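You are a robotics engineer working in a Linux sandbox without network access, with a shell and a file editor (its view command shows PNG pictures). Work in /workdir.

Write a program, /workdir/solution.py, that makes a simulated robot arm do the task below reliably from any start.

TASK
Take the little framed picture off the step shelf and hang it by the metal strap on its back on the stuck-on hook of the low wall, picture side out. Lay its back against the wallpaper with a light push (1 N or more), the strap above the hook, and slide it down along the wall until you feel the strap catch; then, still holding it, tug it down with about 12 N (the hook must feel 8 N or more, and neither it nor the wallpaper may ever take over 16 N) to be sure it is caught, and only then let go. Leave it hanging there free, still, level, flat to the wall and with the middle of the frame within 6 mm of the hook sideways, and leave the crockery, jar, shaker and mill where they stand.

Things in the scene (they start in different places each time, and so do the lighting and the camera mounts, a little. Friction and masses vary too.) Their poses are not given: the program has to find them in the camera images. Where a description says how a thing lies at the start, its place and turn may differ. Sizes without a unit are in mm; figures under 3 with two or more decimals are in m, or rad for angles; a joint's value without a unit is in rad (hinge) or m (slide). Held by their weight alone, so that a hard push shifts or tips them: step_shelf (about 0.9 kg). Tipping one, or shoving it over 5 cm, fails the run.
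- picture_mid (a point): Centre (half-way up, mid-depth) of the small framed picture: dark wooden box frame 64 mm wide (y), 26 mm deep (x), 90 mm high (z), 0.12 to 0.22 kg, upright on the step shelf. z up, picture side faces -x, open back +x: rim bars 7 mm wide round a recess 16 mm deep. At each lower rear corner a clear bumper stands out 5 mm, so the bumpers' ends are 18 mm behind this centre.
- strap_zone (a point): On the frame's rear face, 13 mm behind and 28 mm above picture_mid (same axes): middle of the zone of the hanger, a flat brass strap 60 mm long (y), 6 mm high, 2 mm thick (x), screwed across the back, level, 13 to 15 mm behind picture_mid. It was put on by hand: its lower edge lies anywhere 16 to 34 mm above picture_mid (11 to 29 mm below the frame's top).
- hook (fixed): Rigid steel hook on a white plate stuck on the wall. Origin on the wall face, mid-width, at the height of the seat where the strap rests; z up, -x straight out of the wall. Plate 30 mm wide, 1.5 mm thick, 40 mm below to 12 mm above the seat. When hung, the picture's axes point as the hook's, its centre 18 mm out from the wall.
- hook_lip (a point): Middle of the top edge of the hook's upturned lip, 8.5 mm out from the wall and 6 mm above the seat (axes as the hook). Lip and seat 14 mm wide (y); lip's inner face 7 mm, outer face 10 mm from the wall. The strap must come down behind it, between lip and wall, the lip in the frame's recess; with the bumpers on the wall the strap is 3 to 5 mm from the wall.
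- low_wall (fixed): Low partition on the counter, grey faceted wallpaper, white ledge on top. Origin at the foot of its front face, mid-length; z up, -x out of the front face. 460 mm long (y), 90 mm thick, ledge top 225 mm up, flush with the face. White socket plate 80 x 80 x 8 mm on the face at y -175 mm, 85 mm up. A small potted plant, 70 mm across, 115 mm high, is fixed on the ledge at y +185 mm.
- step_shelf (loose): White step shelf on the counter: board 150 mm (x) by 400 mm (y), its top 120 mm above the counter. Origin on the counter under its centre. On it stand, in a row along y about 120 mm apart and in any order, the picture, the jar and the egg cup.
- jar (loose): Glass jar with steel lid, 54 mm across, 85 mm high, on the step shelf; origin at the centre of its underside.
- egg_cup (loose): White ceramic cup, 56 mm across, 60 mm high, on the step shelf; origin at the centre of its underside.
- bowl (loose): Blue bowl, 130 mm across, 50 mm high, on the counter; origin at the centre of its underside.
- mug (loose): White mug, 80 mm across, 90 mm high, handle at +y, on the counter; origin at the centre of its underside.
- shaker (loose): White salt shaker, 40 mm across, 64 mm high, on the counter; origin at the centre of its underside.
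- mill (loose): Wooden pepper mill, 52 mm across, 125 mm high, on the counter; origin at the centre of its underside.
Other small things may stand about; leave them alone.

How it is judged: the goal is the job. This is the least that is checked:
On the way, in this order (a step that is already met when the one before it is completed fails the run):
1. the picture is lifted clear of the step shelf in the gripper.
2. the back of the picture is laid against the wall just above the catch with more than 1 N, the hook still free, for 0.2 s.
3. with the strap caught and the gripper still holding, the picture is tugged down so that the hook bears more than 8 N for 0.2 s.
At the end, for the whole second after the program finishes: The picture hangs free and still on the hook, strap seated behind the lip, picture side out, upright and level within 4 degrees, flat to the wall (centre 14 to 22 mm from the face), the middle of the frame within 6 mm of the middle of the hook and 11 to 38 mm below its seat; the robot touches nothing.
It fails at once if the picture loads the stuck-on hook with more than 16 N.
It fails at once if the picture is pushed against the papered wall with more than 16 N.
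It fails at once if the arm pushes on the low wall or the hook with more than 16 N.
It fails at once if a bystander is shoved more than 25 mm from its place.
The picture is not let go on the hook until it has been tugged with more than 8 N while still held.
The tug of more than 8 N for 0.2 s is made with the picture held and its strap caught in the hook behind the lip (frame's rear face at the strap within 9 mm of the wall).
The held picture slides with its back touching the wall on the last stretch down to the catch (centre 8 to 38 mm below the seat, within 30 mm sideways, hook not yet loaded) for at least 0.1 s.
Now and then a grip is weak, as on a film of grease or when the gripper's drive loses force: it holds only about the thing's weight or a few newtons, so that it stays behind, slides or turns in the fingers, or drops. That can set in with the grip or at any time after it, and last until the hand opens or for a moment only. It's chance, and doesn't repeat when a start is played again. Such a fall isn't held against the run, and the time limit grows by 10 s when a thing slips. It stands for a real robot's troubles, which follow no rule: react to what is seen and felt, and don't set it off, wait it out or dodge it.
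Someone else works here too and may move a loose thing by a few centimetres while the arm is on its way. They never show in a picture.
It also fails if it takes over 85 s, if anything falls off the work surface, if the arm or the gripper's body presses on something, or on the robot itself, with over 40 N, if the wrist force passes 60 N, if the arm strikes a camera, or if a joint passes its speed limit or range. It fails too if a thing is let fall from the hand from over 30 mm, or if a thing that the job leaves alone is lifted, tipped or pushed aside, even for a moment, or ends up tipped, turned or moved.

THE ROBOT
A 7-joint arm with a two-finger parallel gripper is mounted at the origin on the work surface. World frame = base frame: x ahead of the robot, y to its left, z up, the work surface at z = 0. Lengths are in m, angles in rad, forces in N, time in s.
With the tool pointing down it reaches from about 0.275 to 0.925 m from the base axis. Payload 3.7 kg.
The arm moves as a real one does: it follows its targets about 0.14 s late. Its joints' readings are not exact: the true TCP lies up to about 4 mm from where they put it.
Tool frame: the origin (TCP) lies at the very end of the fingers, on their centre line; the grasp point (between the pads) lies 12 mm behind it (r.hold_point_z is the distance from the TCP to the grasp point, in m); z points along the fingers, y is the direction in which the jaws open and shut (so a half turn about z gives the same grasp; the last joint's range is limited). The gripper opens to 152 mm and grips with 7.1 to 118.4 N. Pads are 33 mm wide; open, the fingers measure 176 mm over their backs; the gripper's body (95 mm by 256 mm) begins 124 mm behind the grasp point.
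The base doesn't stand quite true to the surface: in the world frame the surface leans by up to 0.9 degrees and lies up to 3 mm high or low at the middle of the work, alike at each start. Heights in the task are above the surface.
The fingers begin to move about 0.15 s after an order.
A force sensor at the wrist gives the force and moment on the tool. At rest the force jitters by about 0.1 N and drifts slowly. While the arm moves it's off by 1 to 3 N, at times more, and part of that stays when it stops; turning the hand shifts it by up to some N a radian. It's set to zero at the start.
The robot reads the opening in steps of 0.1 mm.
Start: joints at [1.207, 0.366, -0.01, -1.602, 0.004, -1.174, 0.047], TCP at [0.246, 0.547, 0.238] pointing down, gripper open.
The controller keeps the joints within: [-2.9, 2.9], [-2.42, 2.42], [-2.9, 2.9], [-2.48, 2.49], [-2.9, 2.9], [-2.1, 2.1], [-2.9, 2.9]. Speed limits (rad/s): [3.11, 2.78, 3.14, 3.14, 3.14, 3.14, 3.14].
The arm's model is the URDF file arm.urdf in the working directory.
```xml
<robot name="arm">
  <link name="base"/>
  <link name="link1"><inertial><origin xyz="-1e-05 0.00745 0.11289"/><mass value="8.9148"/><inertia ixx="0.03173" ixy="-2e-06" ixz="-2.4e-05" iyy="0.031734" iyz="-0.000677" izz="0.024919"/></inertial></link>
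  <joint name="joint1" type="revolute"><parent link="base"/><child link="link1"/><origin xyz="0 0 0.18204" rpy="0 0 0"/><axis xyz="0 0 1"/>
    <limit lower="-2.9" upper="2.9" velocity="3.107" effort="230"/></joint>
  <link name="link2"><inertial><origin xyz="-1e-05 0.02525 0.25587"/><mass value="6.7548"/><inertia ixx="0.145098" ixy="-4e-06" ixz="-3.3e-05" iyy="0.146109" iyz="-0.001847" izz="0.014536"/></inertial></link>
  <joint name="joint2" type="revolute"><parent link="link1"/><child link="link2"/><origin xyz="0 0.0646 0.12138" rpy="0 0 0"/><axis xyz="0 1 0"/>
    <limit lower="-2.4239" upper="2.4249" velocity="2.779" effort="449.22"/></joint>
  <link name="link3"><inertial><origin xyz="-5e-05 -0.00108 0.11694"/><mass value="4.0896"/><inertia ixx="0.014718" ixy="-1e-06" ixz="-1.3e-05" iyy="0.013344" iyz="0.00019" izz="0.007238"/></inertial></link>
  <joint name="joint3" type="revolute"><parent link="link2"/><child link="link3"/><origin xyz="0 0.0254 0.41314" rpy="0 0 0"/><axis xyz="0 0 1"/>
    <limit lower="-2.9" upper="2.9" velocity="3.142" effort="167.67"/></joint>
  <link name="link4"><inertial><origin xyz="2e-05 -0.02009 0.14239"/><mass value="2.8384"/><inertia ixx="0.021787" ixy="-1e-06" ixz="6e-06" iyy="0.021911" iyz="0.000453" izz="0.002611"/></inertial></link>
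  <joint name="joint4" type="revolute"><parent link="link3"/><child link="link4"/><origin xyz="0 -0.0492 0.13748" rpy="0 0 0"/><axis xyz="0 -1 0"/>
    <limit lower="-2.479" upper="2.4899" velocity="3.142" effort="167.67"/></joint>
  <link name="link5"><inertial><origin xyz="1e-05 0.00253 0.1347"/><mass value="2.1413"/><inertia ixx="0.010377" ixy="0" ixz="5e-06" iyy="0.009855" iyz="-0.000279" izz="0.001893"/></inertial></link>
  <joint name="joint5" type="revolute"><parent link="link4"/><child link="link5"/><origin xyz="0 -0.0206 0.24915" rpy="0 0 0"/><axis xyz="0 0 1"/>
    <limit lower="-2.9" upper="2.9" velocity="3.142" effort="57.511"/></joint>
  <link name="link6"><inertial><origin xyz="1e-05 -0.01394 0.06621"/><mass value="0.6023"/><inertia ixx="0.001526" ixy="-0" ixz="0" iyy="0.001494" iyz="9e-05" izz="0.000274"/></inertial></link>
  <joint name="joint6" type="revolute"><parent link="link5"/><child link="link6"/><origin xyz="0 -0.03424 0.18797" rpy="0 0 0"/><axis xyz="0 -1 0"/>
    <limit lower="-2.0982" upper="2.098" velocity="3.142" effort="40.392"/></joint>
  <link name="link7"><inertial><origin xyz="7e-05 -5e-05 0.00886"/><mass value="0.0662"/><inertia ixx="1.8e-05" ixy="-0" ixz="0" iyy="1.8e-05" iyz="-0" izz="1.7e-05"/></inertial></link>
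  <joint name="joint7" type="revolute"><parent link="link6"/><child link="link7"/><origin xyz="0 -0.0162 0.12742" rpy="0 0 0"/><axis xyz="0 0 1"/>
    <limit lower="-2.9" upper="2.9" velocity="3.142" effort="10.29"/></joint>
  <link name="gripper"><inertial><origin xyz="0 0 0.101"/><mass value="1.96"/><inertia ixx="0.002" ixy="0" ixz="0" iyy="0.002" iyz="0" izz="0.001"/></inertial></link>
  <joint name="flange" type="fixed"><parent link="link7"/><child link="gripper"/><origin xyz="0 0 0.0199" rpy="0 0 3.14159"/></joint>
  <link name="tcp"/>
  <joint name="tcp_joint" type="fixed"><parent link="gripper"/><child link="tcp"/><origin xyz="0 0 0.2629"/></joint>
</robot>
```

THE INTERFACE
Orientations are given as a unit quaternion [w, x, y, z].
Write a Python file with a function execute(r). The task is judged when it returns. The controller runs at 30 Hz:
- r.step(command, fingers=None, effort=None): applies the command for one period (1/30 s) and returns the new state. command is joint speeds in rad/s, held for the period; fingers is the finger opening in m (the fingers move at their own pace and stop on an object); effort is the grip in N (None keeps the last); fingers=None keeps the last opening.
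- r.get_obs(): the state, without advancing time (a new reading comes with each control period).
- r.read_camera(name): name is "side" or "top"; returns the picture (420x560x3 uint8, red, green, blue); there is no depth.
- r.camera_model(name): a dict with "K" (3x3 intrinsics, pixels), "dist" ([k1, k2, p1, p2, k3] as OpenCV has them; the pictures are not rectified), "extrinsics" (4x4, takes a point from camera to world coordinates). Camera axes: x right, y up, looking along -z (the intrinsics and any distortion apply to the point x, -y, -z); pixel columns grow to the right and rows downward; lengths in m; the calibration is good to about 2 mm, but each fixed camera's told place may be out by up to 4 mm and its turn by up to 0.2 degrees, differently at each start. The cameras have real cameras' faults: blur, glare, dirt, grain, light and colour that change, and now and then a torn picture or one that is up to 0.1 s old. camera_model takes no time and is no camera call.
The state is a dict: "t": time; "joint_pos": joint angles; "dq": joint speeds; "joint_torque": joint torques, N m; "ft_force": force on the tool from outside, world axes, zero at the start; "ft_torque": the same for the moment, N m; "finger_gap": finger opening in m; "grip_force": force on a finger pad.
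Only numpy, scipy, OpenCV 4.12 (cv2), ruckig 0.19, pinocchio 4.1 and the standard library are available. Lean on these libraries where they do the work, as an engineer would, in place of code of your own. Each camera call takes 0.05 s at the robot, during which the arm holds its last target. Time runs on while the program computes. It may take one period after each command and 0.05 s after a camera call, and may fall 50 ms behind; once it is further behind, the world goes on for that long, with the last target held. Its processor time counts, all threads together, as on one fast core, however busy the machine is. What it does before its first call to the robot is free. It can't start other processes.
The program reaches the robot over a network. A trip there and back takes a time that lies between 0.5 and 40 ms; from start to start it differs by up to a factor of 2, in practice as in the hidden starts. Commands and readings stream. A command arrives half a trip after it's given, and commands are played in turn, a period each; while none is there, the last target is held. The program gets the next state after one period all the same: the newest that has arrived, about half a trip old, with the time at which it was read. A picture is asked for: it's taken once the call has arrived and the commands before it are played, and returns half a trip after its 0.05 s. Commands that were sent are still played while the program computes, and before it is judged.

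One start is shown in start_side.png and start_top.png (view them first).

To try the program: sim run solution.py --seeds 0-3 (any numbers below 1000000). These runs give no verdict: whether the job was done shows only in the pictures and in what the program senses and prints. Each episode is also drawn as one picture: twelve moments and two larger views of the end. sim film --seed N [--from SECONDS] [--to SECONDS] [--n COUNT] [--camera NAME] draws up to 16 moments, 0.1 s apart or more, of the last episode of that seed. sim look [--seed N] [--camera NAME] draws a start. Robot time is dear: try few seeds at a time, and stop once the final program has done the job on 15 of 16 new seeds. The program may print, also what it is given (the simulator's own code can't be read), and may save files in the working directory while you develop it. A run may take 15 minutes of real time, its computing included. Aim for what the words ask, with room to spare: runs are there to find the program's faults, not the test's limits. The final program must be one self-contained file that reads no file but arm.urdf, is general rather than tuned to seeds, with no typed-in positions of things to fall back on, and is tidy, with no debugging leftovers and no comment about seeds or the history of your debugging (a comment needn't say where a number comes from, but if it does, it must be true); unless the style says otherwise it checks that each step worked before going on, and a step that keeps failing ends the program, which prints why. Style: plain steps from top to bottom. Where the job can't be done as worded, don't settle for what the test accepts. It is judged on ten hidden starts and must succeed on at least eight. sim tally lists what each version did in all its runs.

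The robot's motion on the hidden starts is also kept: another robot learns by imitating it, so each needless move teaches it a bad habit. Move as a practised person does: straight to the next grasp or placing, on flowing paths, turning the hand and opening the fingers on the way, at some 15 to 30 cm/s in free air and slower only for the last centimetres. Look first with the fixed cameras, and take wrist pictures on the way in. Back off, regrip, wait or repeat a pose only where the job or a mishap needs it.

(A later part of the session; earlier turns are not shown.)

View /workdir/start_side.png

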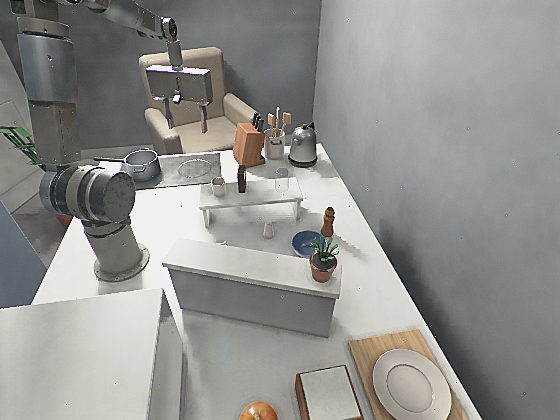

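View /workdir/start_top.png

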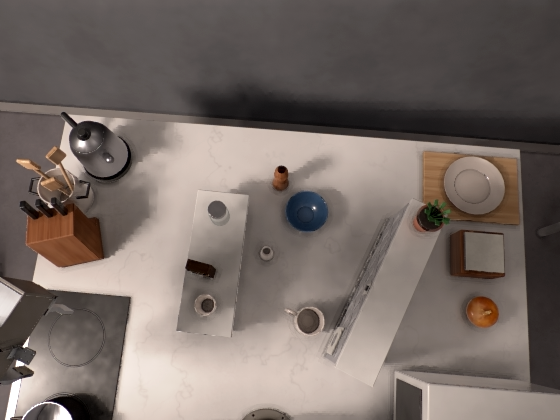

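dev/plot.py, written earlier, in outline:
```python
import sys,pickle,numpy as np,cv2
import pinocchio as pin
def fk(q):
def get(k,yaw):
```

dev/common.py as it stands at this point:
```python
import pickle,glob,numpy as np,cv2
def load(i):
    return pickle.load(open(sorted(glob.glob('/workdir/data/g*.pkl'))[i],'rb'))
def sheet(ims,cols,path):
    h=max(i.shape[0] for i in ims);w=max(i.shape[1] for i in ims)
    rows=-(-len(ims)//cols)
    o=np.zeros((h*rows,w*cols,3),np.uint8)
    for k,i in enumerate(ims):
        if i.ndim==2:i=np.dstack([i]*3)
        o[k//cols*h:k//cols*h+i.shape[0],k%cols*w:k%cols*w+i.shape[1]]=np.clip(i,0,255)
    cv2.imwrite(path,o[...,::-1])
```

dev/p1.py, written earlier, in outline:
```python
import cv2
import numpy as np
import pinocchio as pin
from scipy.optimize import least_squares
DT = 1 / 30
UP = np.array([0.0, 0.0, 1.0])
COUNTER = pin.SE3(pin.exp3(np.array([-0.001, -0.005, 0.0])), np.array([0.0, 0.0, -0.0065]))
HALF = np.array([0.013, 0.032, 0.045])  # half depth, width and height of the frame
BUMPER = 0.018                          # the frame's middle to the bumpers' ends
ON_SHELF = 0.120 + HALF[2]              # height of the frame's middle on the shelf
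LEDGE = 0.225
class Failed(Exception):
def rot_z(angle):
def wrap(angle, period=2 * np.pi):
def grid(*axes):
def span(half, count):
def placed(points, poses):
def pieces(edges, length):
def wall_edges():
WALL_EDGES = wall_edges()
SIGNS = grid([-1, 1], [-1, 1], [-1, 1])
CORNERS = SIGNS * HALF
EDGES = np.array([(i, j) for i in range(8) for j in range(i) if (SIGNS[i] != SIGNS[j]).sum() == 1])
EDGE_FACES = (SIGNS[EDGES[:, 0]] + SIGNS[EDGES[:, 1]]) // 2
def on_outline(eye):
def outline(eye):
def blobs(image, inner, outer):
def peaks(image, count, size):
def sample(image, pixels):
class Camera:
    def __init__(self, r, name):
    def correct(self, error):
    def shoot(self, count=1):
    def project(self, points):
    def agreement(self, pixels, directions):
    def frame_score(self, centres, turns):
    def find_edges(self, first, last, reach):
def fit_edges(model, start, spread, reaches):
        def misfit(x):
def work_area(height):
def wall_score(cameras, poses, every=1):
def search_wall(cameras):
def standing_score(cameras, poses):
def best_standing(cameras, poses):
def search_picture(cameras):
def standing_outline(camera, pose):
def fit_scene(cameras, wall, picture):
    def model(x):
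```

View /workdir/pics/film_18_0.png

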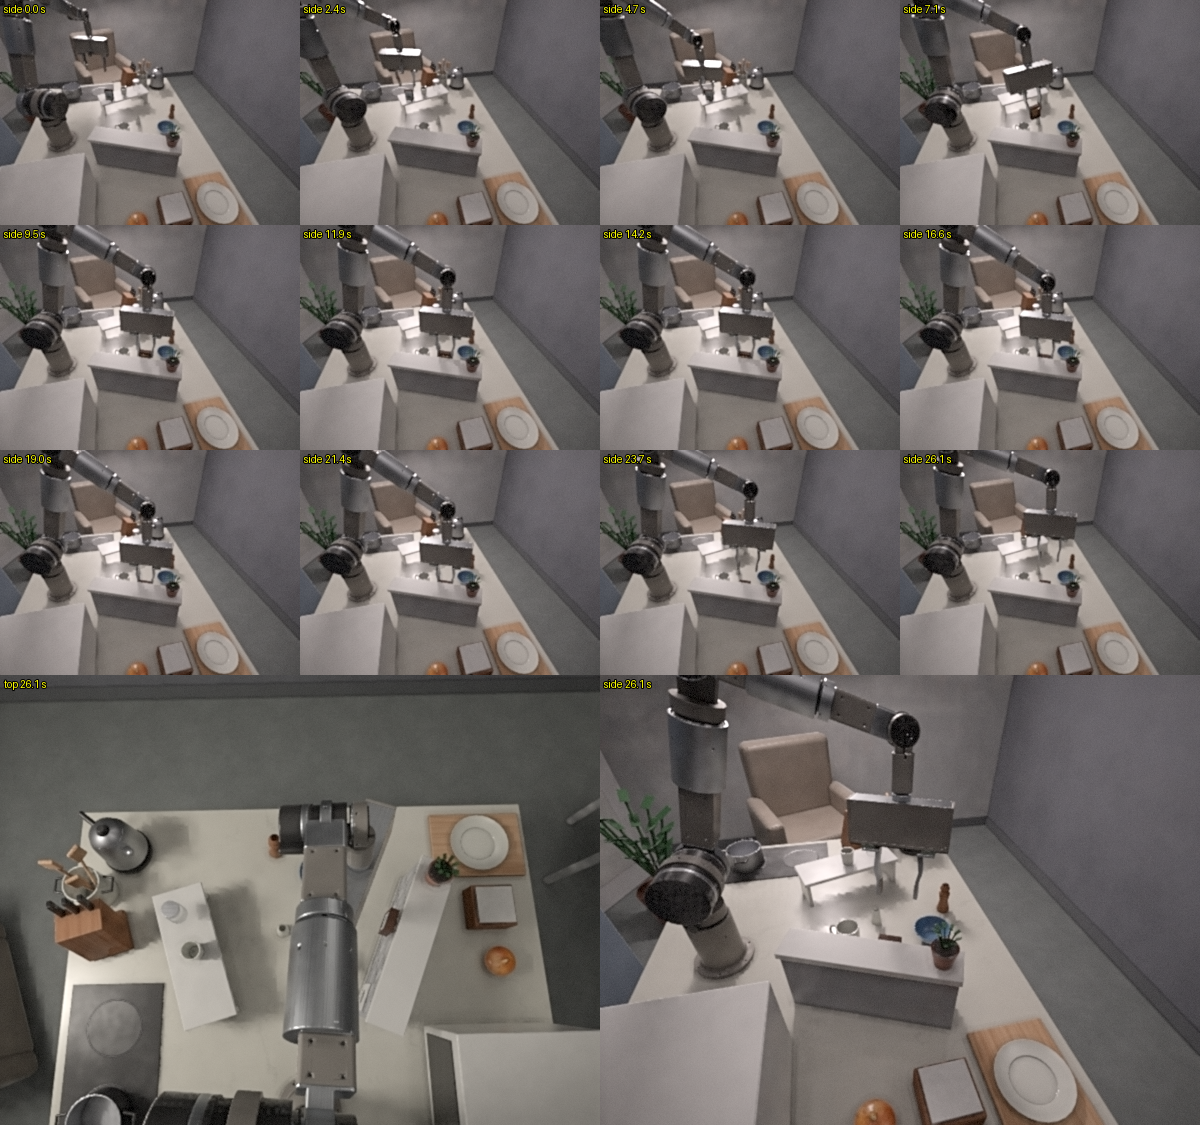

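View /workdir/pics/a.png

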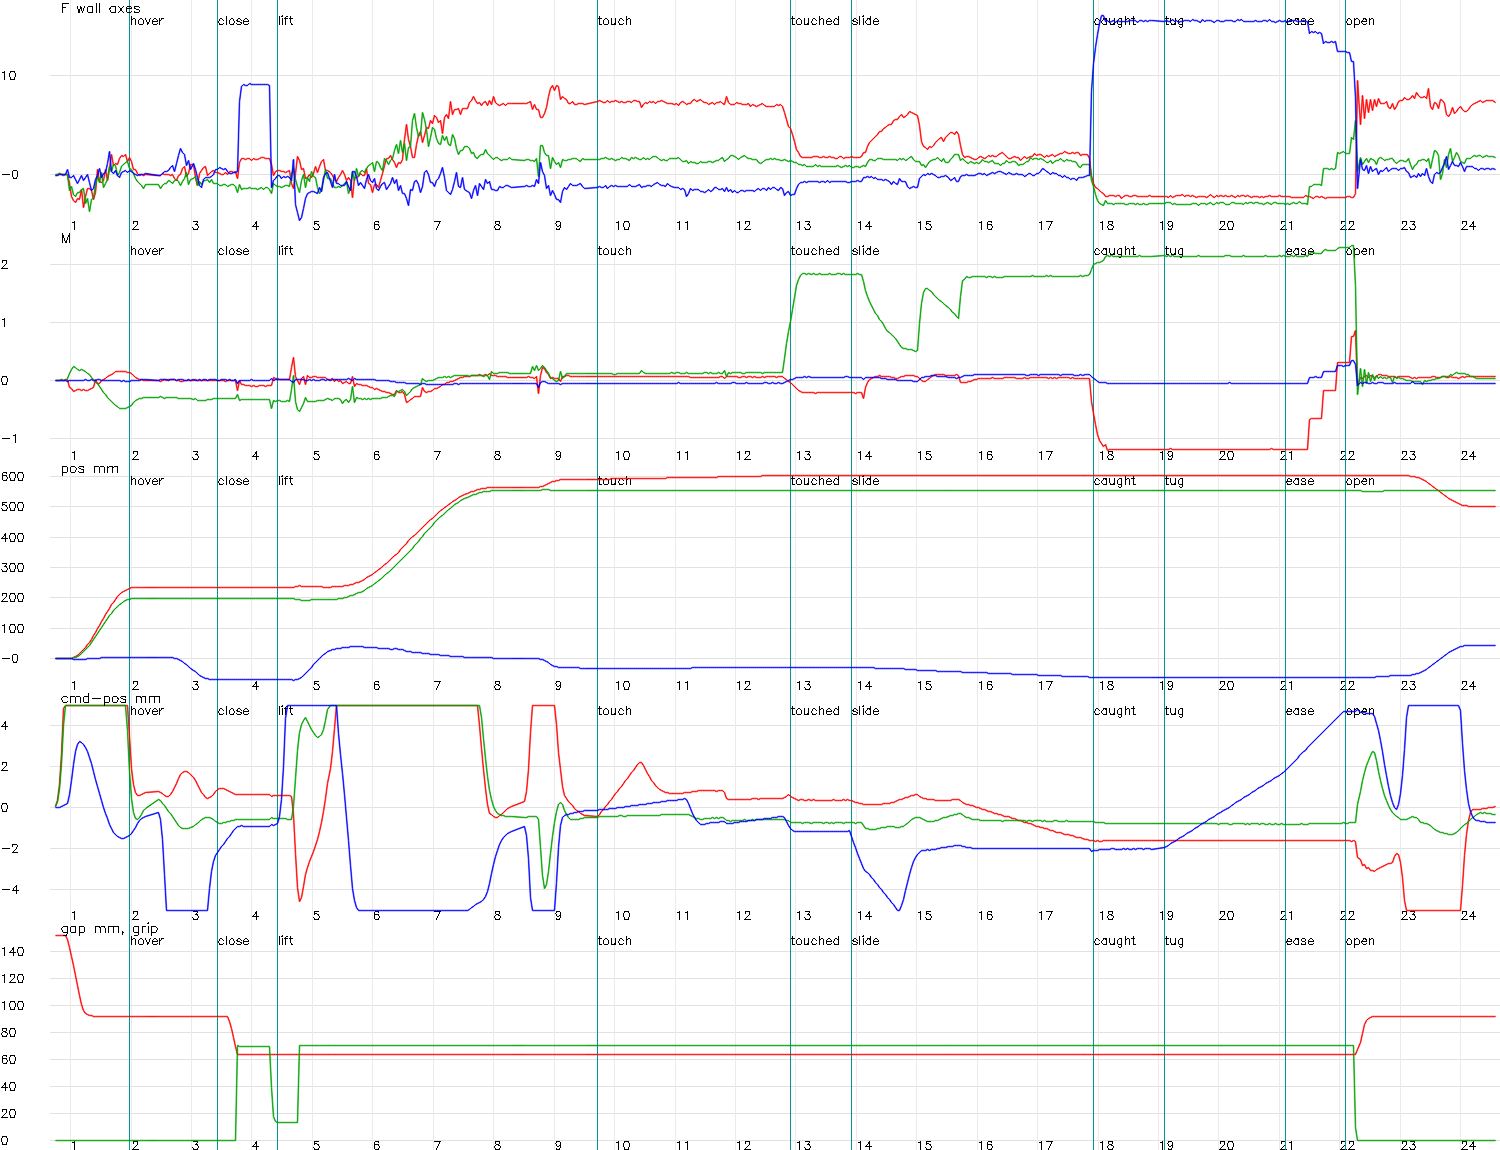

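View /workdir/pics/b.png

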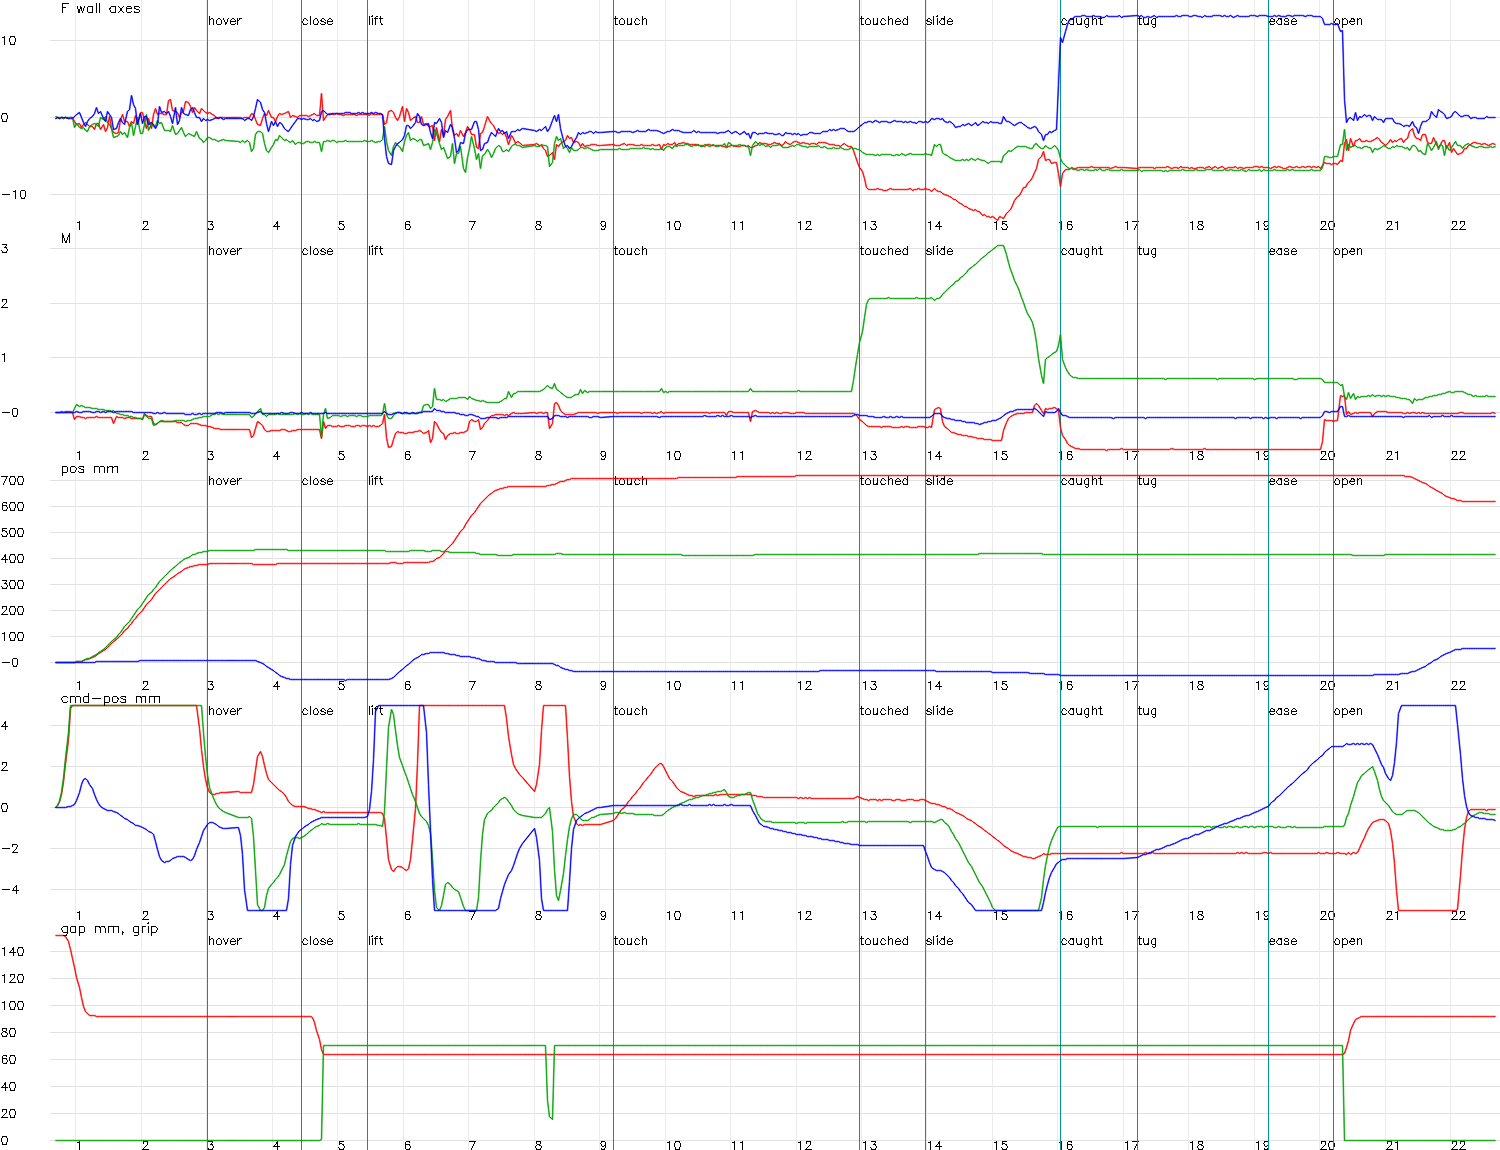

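```bash
cd /workdir/dev; cat > pj.py <<'E'
from plot import *
L,d=get(sys.argv[1],0);g=L['log'];A=lambda n:np.array([o[n] for o in g]);t=d['t'];s=(t>=float(sys.argv[2]))&(t<=float(sys.argv[3]))
q=A('joint_pos');qc=q[0]+np.cumsum(A('cmd'),0)/30;tau=A('joint_torque');G=np.array([pin.computeGeneralizedGravity(M,D,x).copy() for x in q])
mk=[(t[min(i,len(t)-1)],m) for i,m in L['marks']]
P=[]
for j in (0,1,3,4,5,6):
    P.append(np.hstack([panel(t[s],np.c_[qc[s,j],q[s,j]]*1e3-q[s,j][0]*1e3,mk,'j%d cmd,q mrad'%(j+1),W=900,H=200),panel(t[s],np.c_[(qc-q)[s,j]*1e3,(tau-G)[s,j]],mk,'err mrad, tau-g',W=900,H=200)]))
cv2.imwrite('/workdir/pics/%s.png'%sys.argv[4],np.vstack(P))
E
python pj.py 40728 9.3 22.8 a;python pj.py 89260 8.8 21 b
python - <<'E'
from plot import *
np.set_printoptions(precision=3,suppress=True,linewidth=170)
for k,y,a in(('40728',-1.971,17.65),('89260',-1.7012,15.75)):
  L,d=get(k,y);s=(d['t']>a)&(d['t']<a+.6)
  print(np.c_[d['t'][s],d['f'][s],d['m'][s],(d['p'][s]-d['p'][s][0])*1e3,(d['pc'][s]-d['p'][s][0])*1e3])
E
```

View /workdir/pics/a.png

View /workdir/pics/b.png

```text
[[17.683  2.246  0.874 -0.319  0.036  1.784  0.087  0.     0.     0.    -1.454 -0.685 -2.005]
 [17.717  1.986  0.708 -0.312  0.031  1.799  0.094  0.008 -0.008 -0.271 -1.479 -0.684 -2.272]
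 [17.75   2.082  0.997 -0.242  0.028  1.791  0.086  0.005 -0.012 -0.529 -1.508 -0.682 -2.539]
 [17.783  2.074  0.995 -0.159  0.027  1.797  0.095  0.009 -0.012 -0.798 -1.536 -0.681 -2.805]
 [17.817  2.052  1.044 -0.03   0.026  1.799  0.097  0.02  -0.005 -1.066 -1.564 -0.68  -3.072]
 [17.85   1.599  1.    -0.086  0.026  1.812  0.091  0.    -0.014 -1.339 -1.593 -0.679 -3.338]
 [17.883 -0.097 -0.565  8.418 -0.366  1.904  0.064  0.005  0.006 -1.448 -1.627 -0.677 -3.605]
 [17.917 -0.92  -1.225 11.278 -0.576  2.     0.037  0.006  0.02  -1.493 -1.627 -0.677 -3.605]
 [17.95  -1.264 -1.958 12.864 -0.771  2.014  0.008  0.025  0.035 -1.51  -1.627 -0.677 -3.605]
 [17.983 -1.432 -2.576 14.199 -0.941  2.019 -0.015  0.006  0.047 -1.531 -1.627 -0.677 -3.605]
 [18.017 -1.639 -2.956 15.245 -1.031  2.034 -0.031  0.009  0.047 -1.553 -1.627 -0.677 -3.605]
 [18.05  -1.847 -2.975 16.092 -1.098  2.052 -0.038  0.023  0.056 -1.569 -1.627 -0.677 -3.605]
 [18.083 -1.918 -3.101 16.145 -1.142  2.063 -0.045  0.006  0.068 -1.576 -1.627 -0.677 -3.605]
 [18.117 -2.204 -2.62  15.488 -1.099  2.129 -0.046  0.007  0.092 -1.569 -1.627 -0.677 -3.605]
 [18.15  -2.186 -2.913 15.572 -1.202  2.147 -0.063 -0.019  0.111 -1.579 -1.627 -0.677 -3.605]
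 [18.183 -2.126 -2.883 15.428 -1.192  2.126 -0.061  0.006  0.107 -1.58  -1.627 -0.677 -3.605]
 [18.217 -2.144 -2.897 15.533 -1.198  2.14  -0.059 -0.024  0.118 -1.581 -1.627 -0.677 -3.605]]
[[15.775 -4.341 -3.99  -2.96  -0.016  0.535 -0.072  0.     0.     0.    -2.225 -3.527 -4.624]
 [15.808 -5.528 -3.658 -2.174  0.06   0.972  0.005  0.098 -0.696 -0.723 -2.195 -3.526 -4.891]
 [15.842 -5.362 -3.917 -2.126  0.056  1.005 -0.008  0.11  -1.194 -1.401 -2.182 -3.524 -5.157]
 [15.875 -5.41  -4.029 -1.756  0.061  1.016  0.001  0.113 -1.606 -2.015 -2.166 -3.523 -5.424]
 [15.908 -5.962 -3.948 -1.896  0.075  1.062  0.     0.101 -1.935 -2.536 -2.151 -3.522 -5.691]
 [15.942 -5.816 -3.558 -1.609  0.078  1.092  0.004  0.108 -2.229 -3.032 -2.143 -3.52  -5.957]
 [15.975 -5.803 -3.858 -1.479  0.075  1.123  0.008  0.108 -2.437 -3.474 -2.133 -3.519 -6.224]
 [16.008 -7.206 -4.257  4.367  0.041  1.217  0.064  0.14  -2.589 -3.827 -2.123 -3.518 -6.491]
 [16.042 -8.896 -5.332 10.419 -0.289  1.42   0.003  0.142 -2.576 -3.928 -2.123 -3.518 -6.491]
 [16.075 -7.234 -5.821  9.785 -0.426  0.973 -0.055  0.118 -2.579 -3.94  -2.123 -3.518 -6.491]
 [16.108 -6.684 -6.201 11.184 -0.492  0.827 -0.067  0.13  -2.59  -3.956 -2.123 -3.518 -6.491]
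 [16.142 -6.787 -6.442 12.108 -0.568  0.743 -0.081  0.116 -2.593 -4.001 -2.123 -3.518 -6.491]
 [16.175 -6.689 -6.546 12.695 -0.603  0.697 -0.093  0.106 -2.576 -3.997 -2.123 -3.518 -6.491]
 [16.208 -6.496 -6.657 12.758 -0.631  0.661 -0.094  0.122 -2.587 -4.003 -2.123 -3.518 -6.491]
 [16.242 -6.568 -6.781 13.051 -0.653  0.639 -0.097  0.101 -2.579 -4.01  -2.123 -3.518 -6.491]
 [16.275 -6.536 -6.711 13.095 -0.667  0.632 -0.095  0.102 -2.591 -4.007 -2.123 -3.518 -6.491]
 [16.308 -6.487 -6.789 13.072 -0.672  0.621 -0.095  0.104 -2.584 -4.019 -2.123 -3.518 -6.491]
 [16.342 -6.438 -6.725 13.063 -0.682  0.618 -0.1    0.107 -2.574 -4.012 -2.123 -3.518 -6.491]]
```

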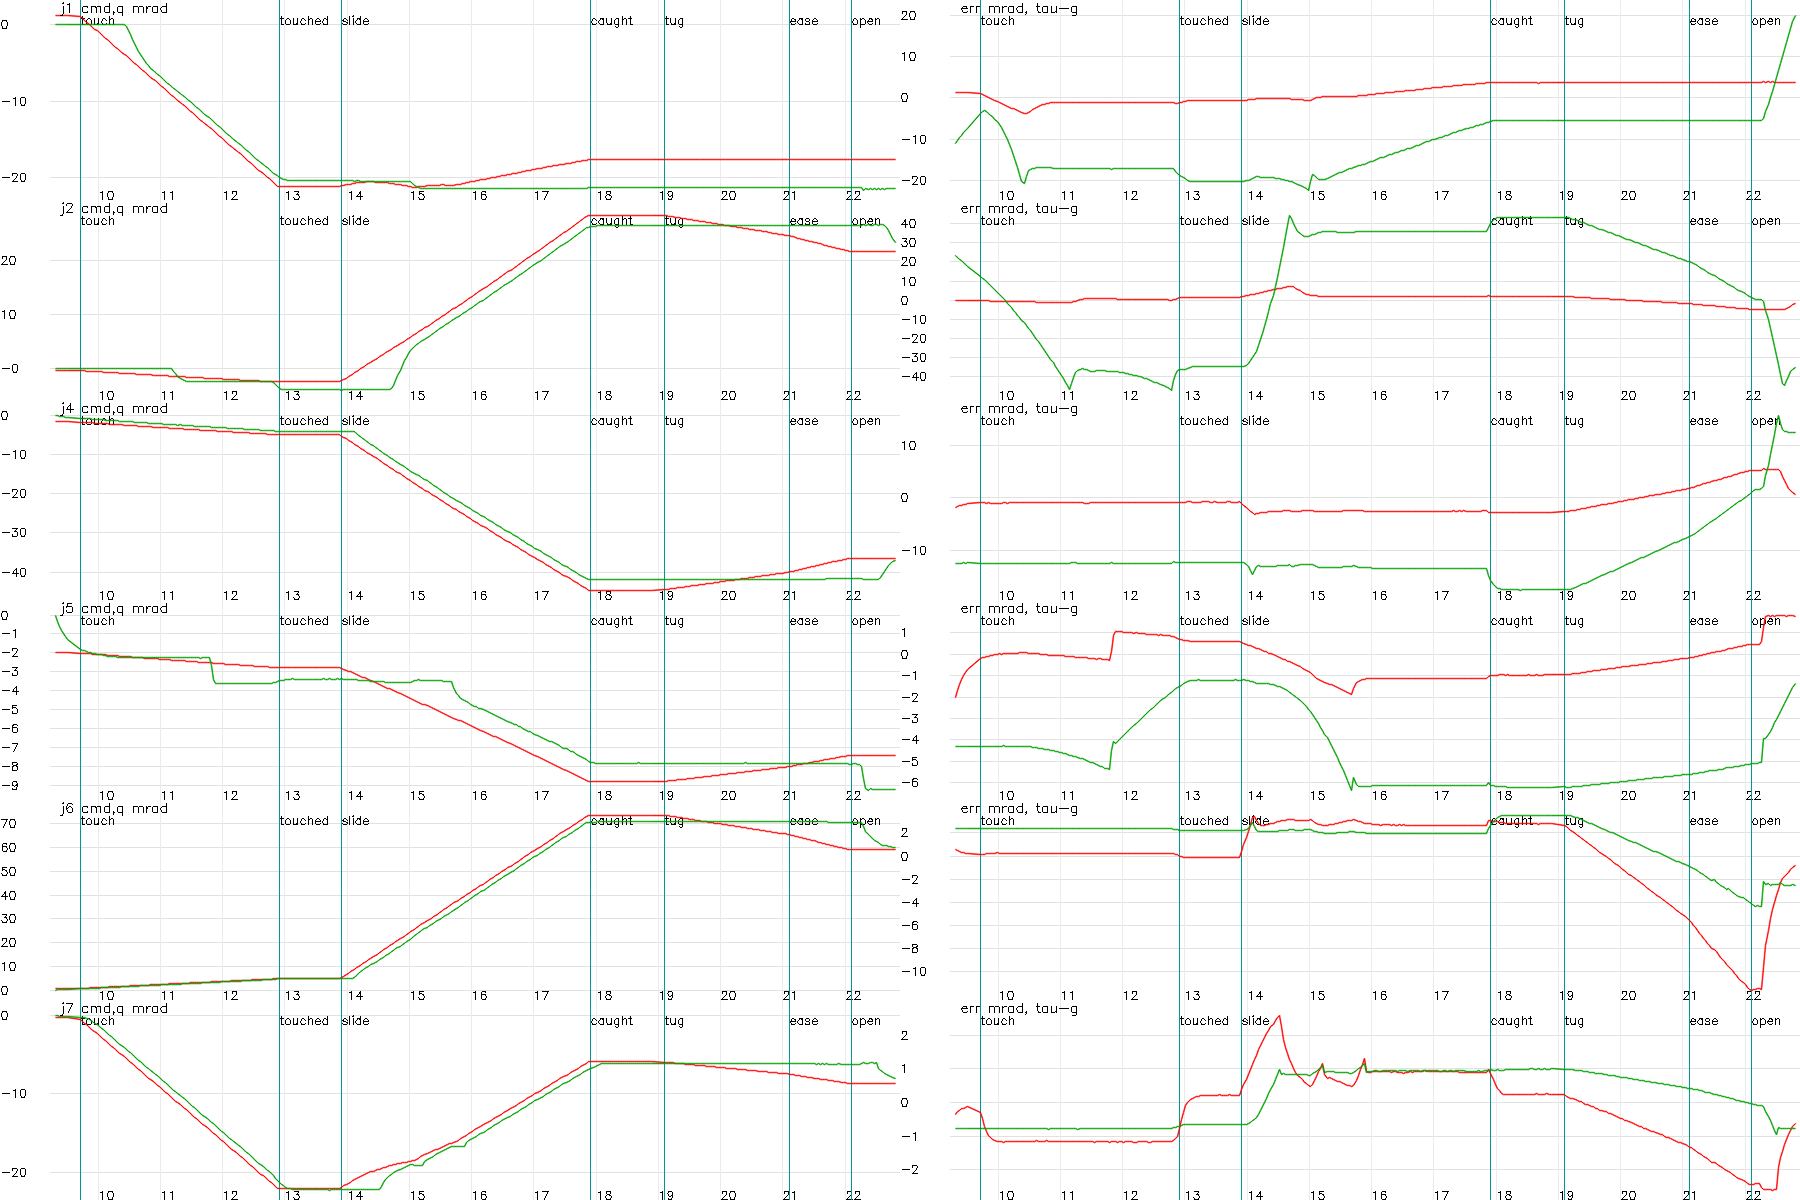

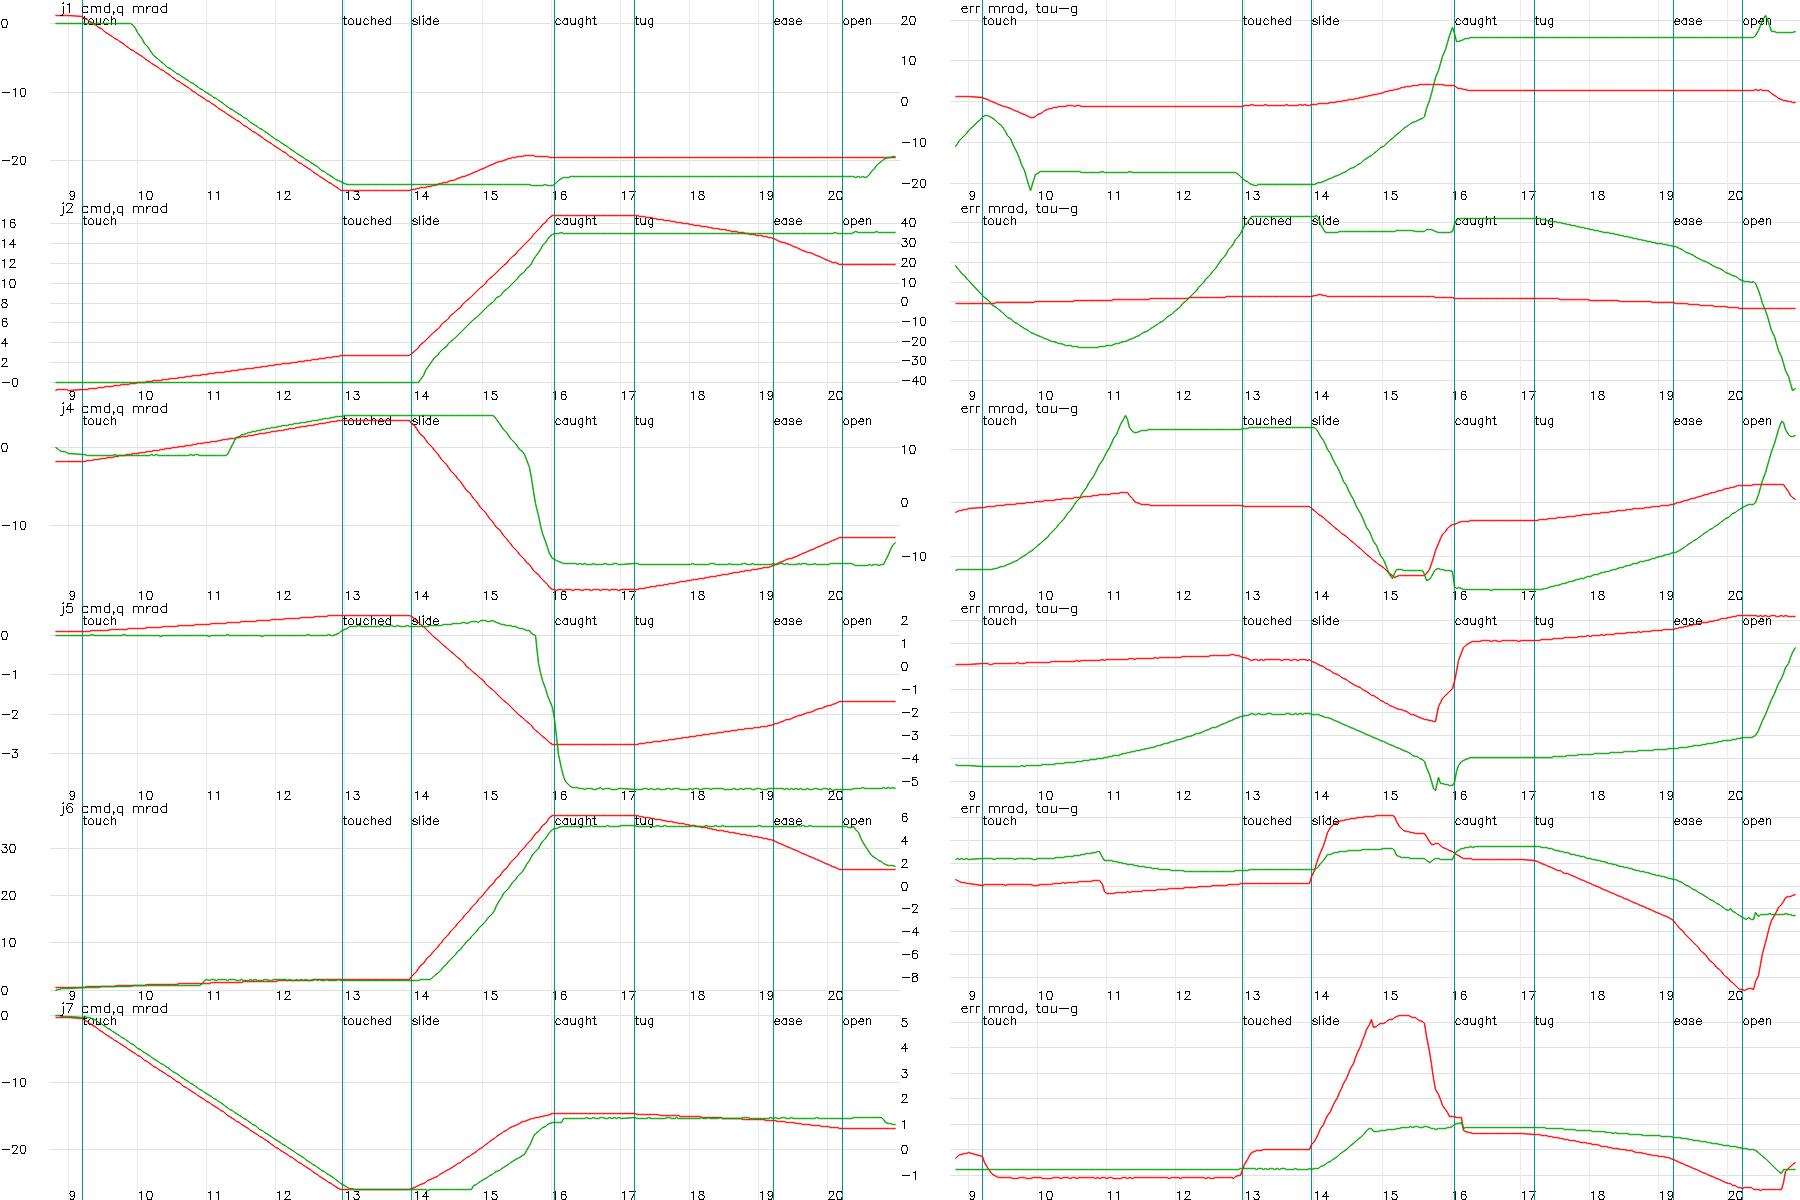

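```bash
cd /workdir/dev; cat > v1.py <<'E'
from common import *
from plot import *
import p1
ims=[]
for k in sys.argv[1:]:
  L,d=get(k,0)
  class R:
    camera_model=lambda s,n:L['models'][n]
  for name in('side','top'):
    c=p1.Camera(R(),name)
    for i,n,im in L['ims']:
      if i and n==name:
        P=p1.COUNTER.inverse().act(d['p'][min(i,len(d['p'])-1)]);
        if i>len(d['p'])-3:P=last
        last=P
        u,v=c.project(P).astype(int)
        ims.append(cv2.resize(im[v-45:v+35,u-40:u+40],None,fx=4.5,fy=4.5,interpolation=cv2.INTER_CUBIC))
sheet(ims,5,'/workdir/pics/a.png')
E
python v1.py 40728 89260
```

View /workdir/pics/a.png

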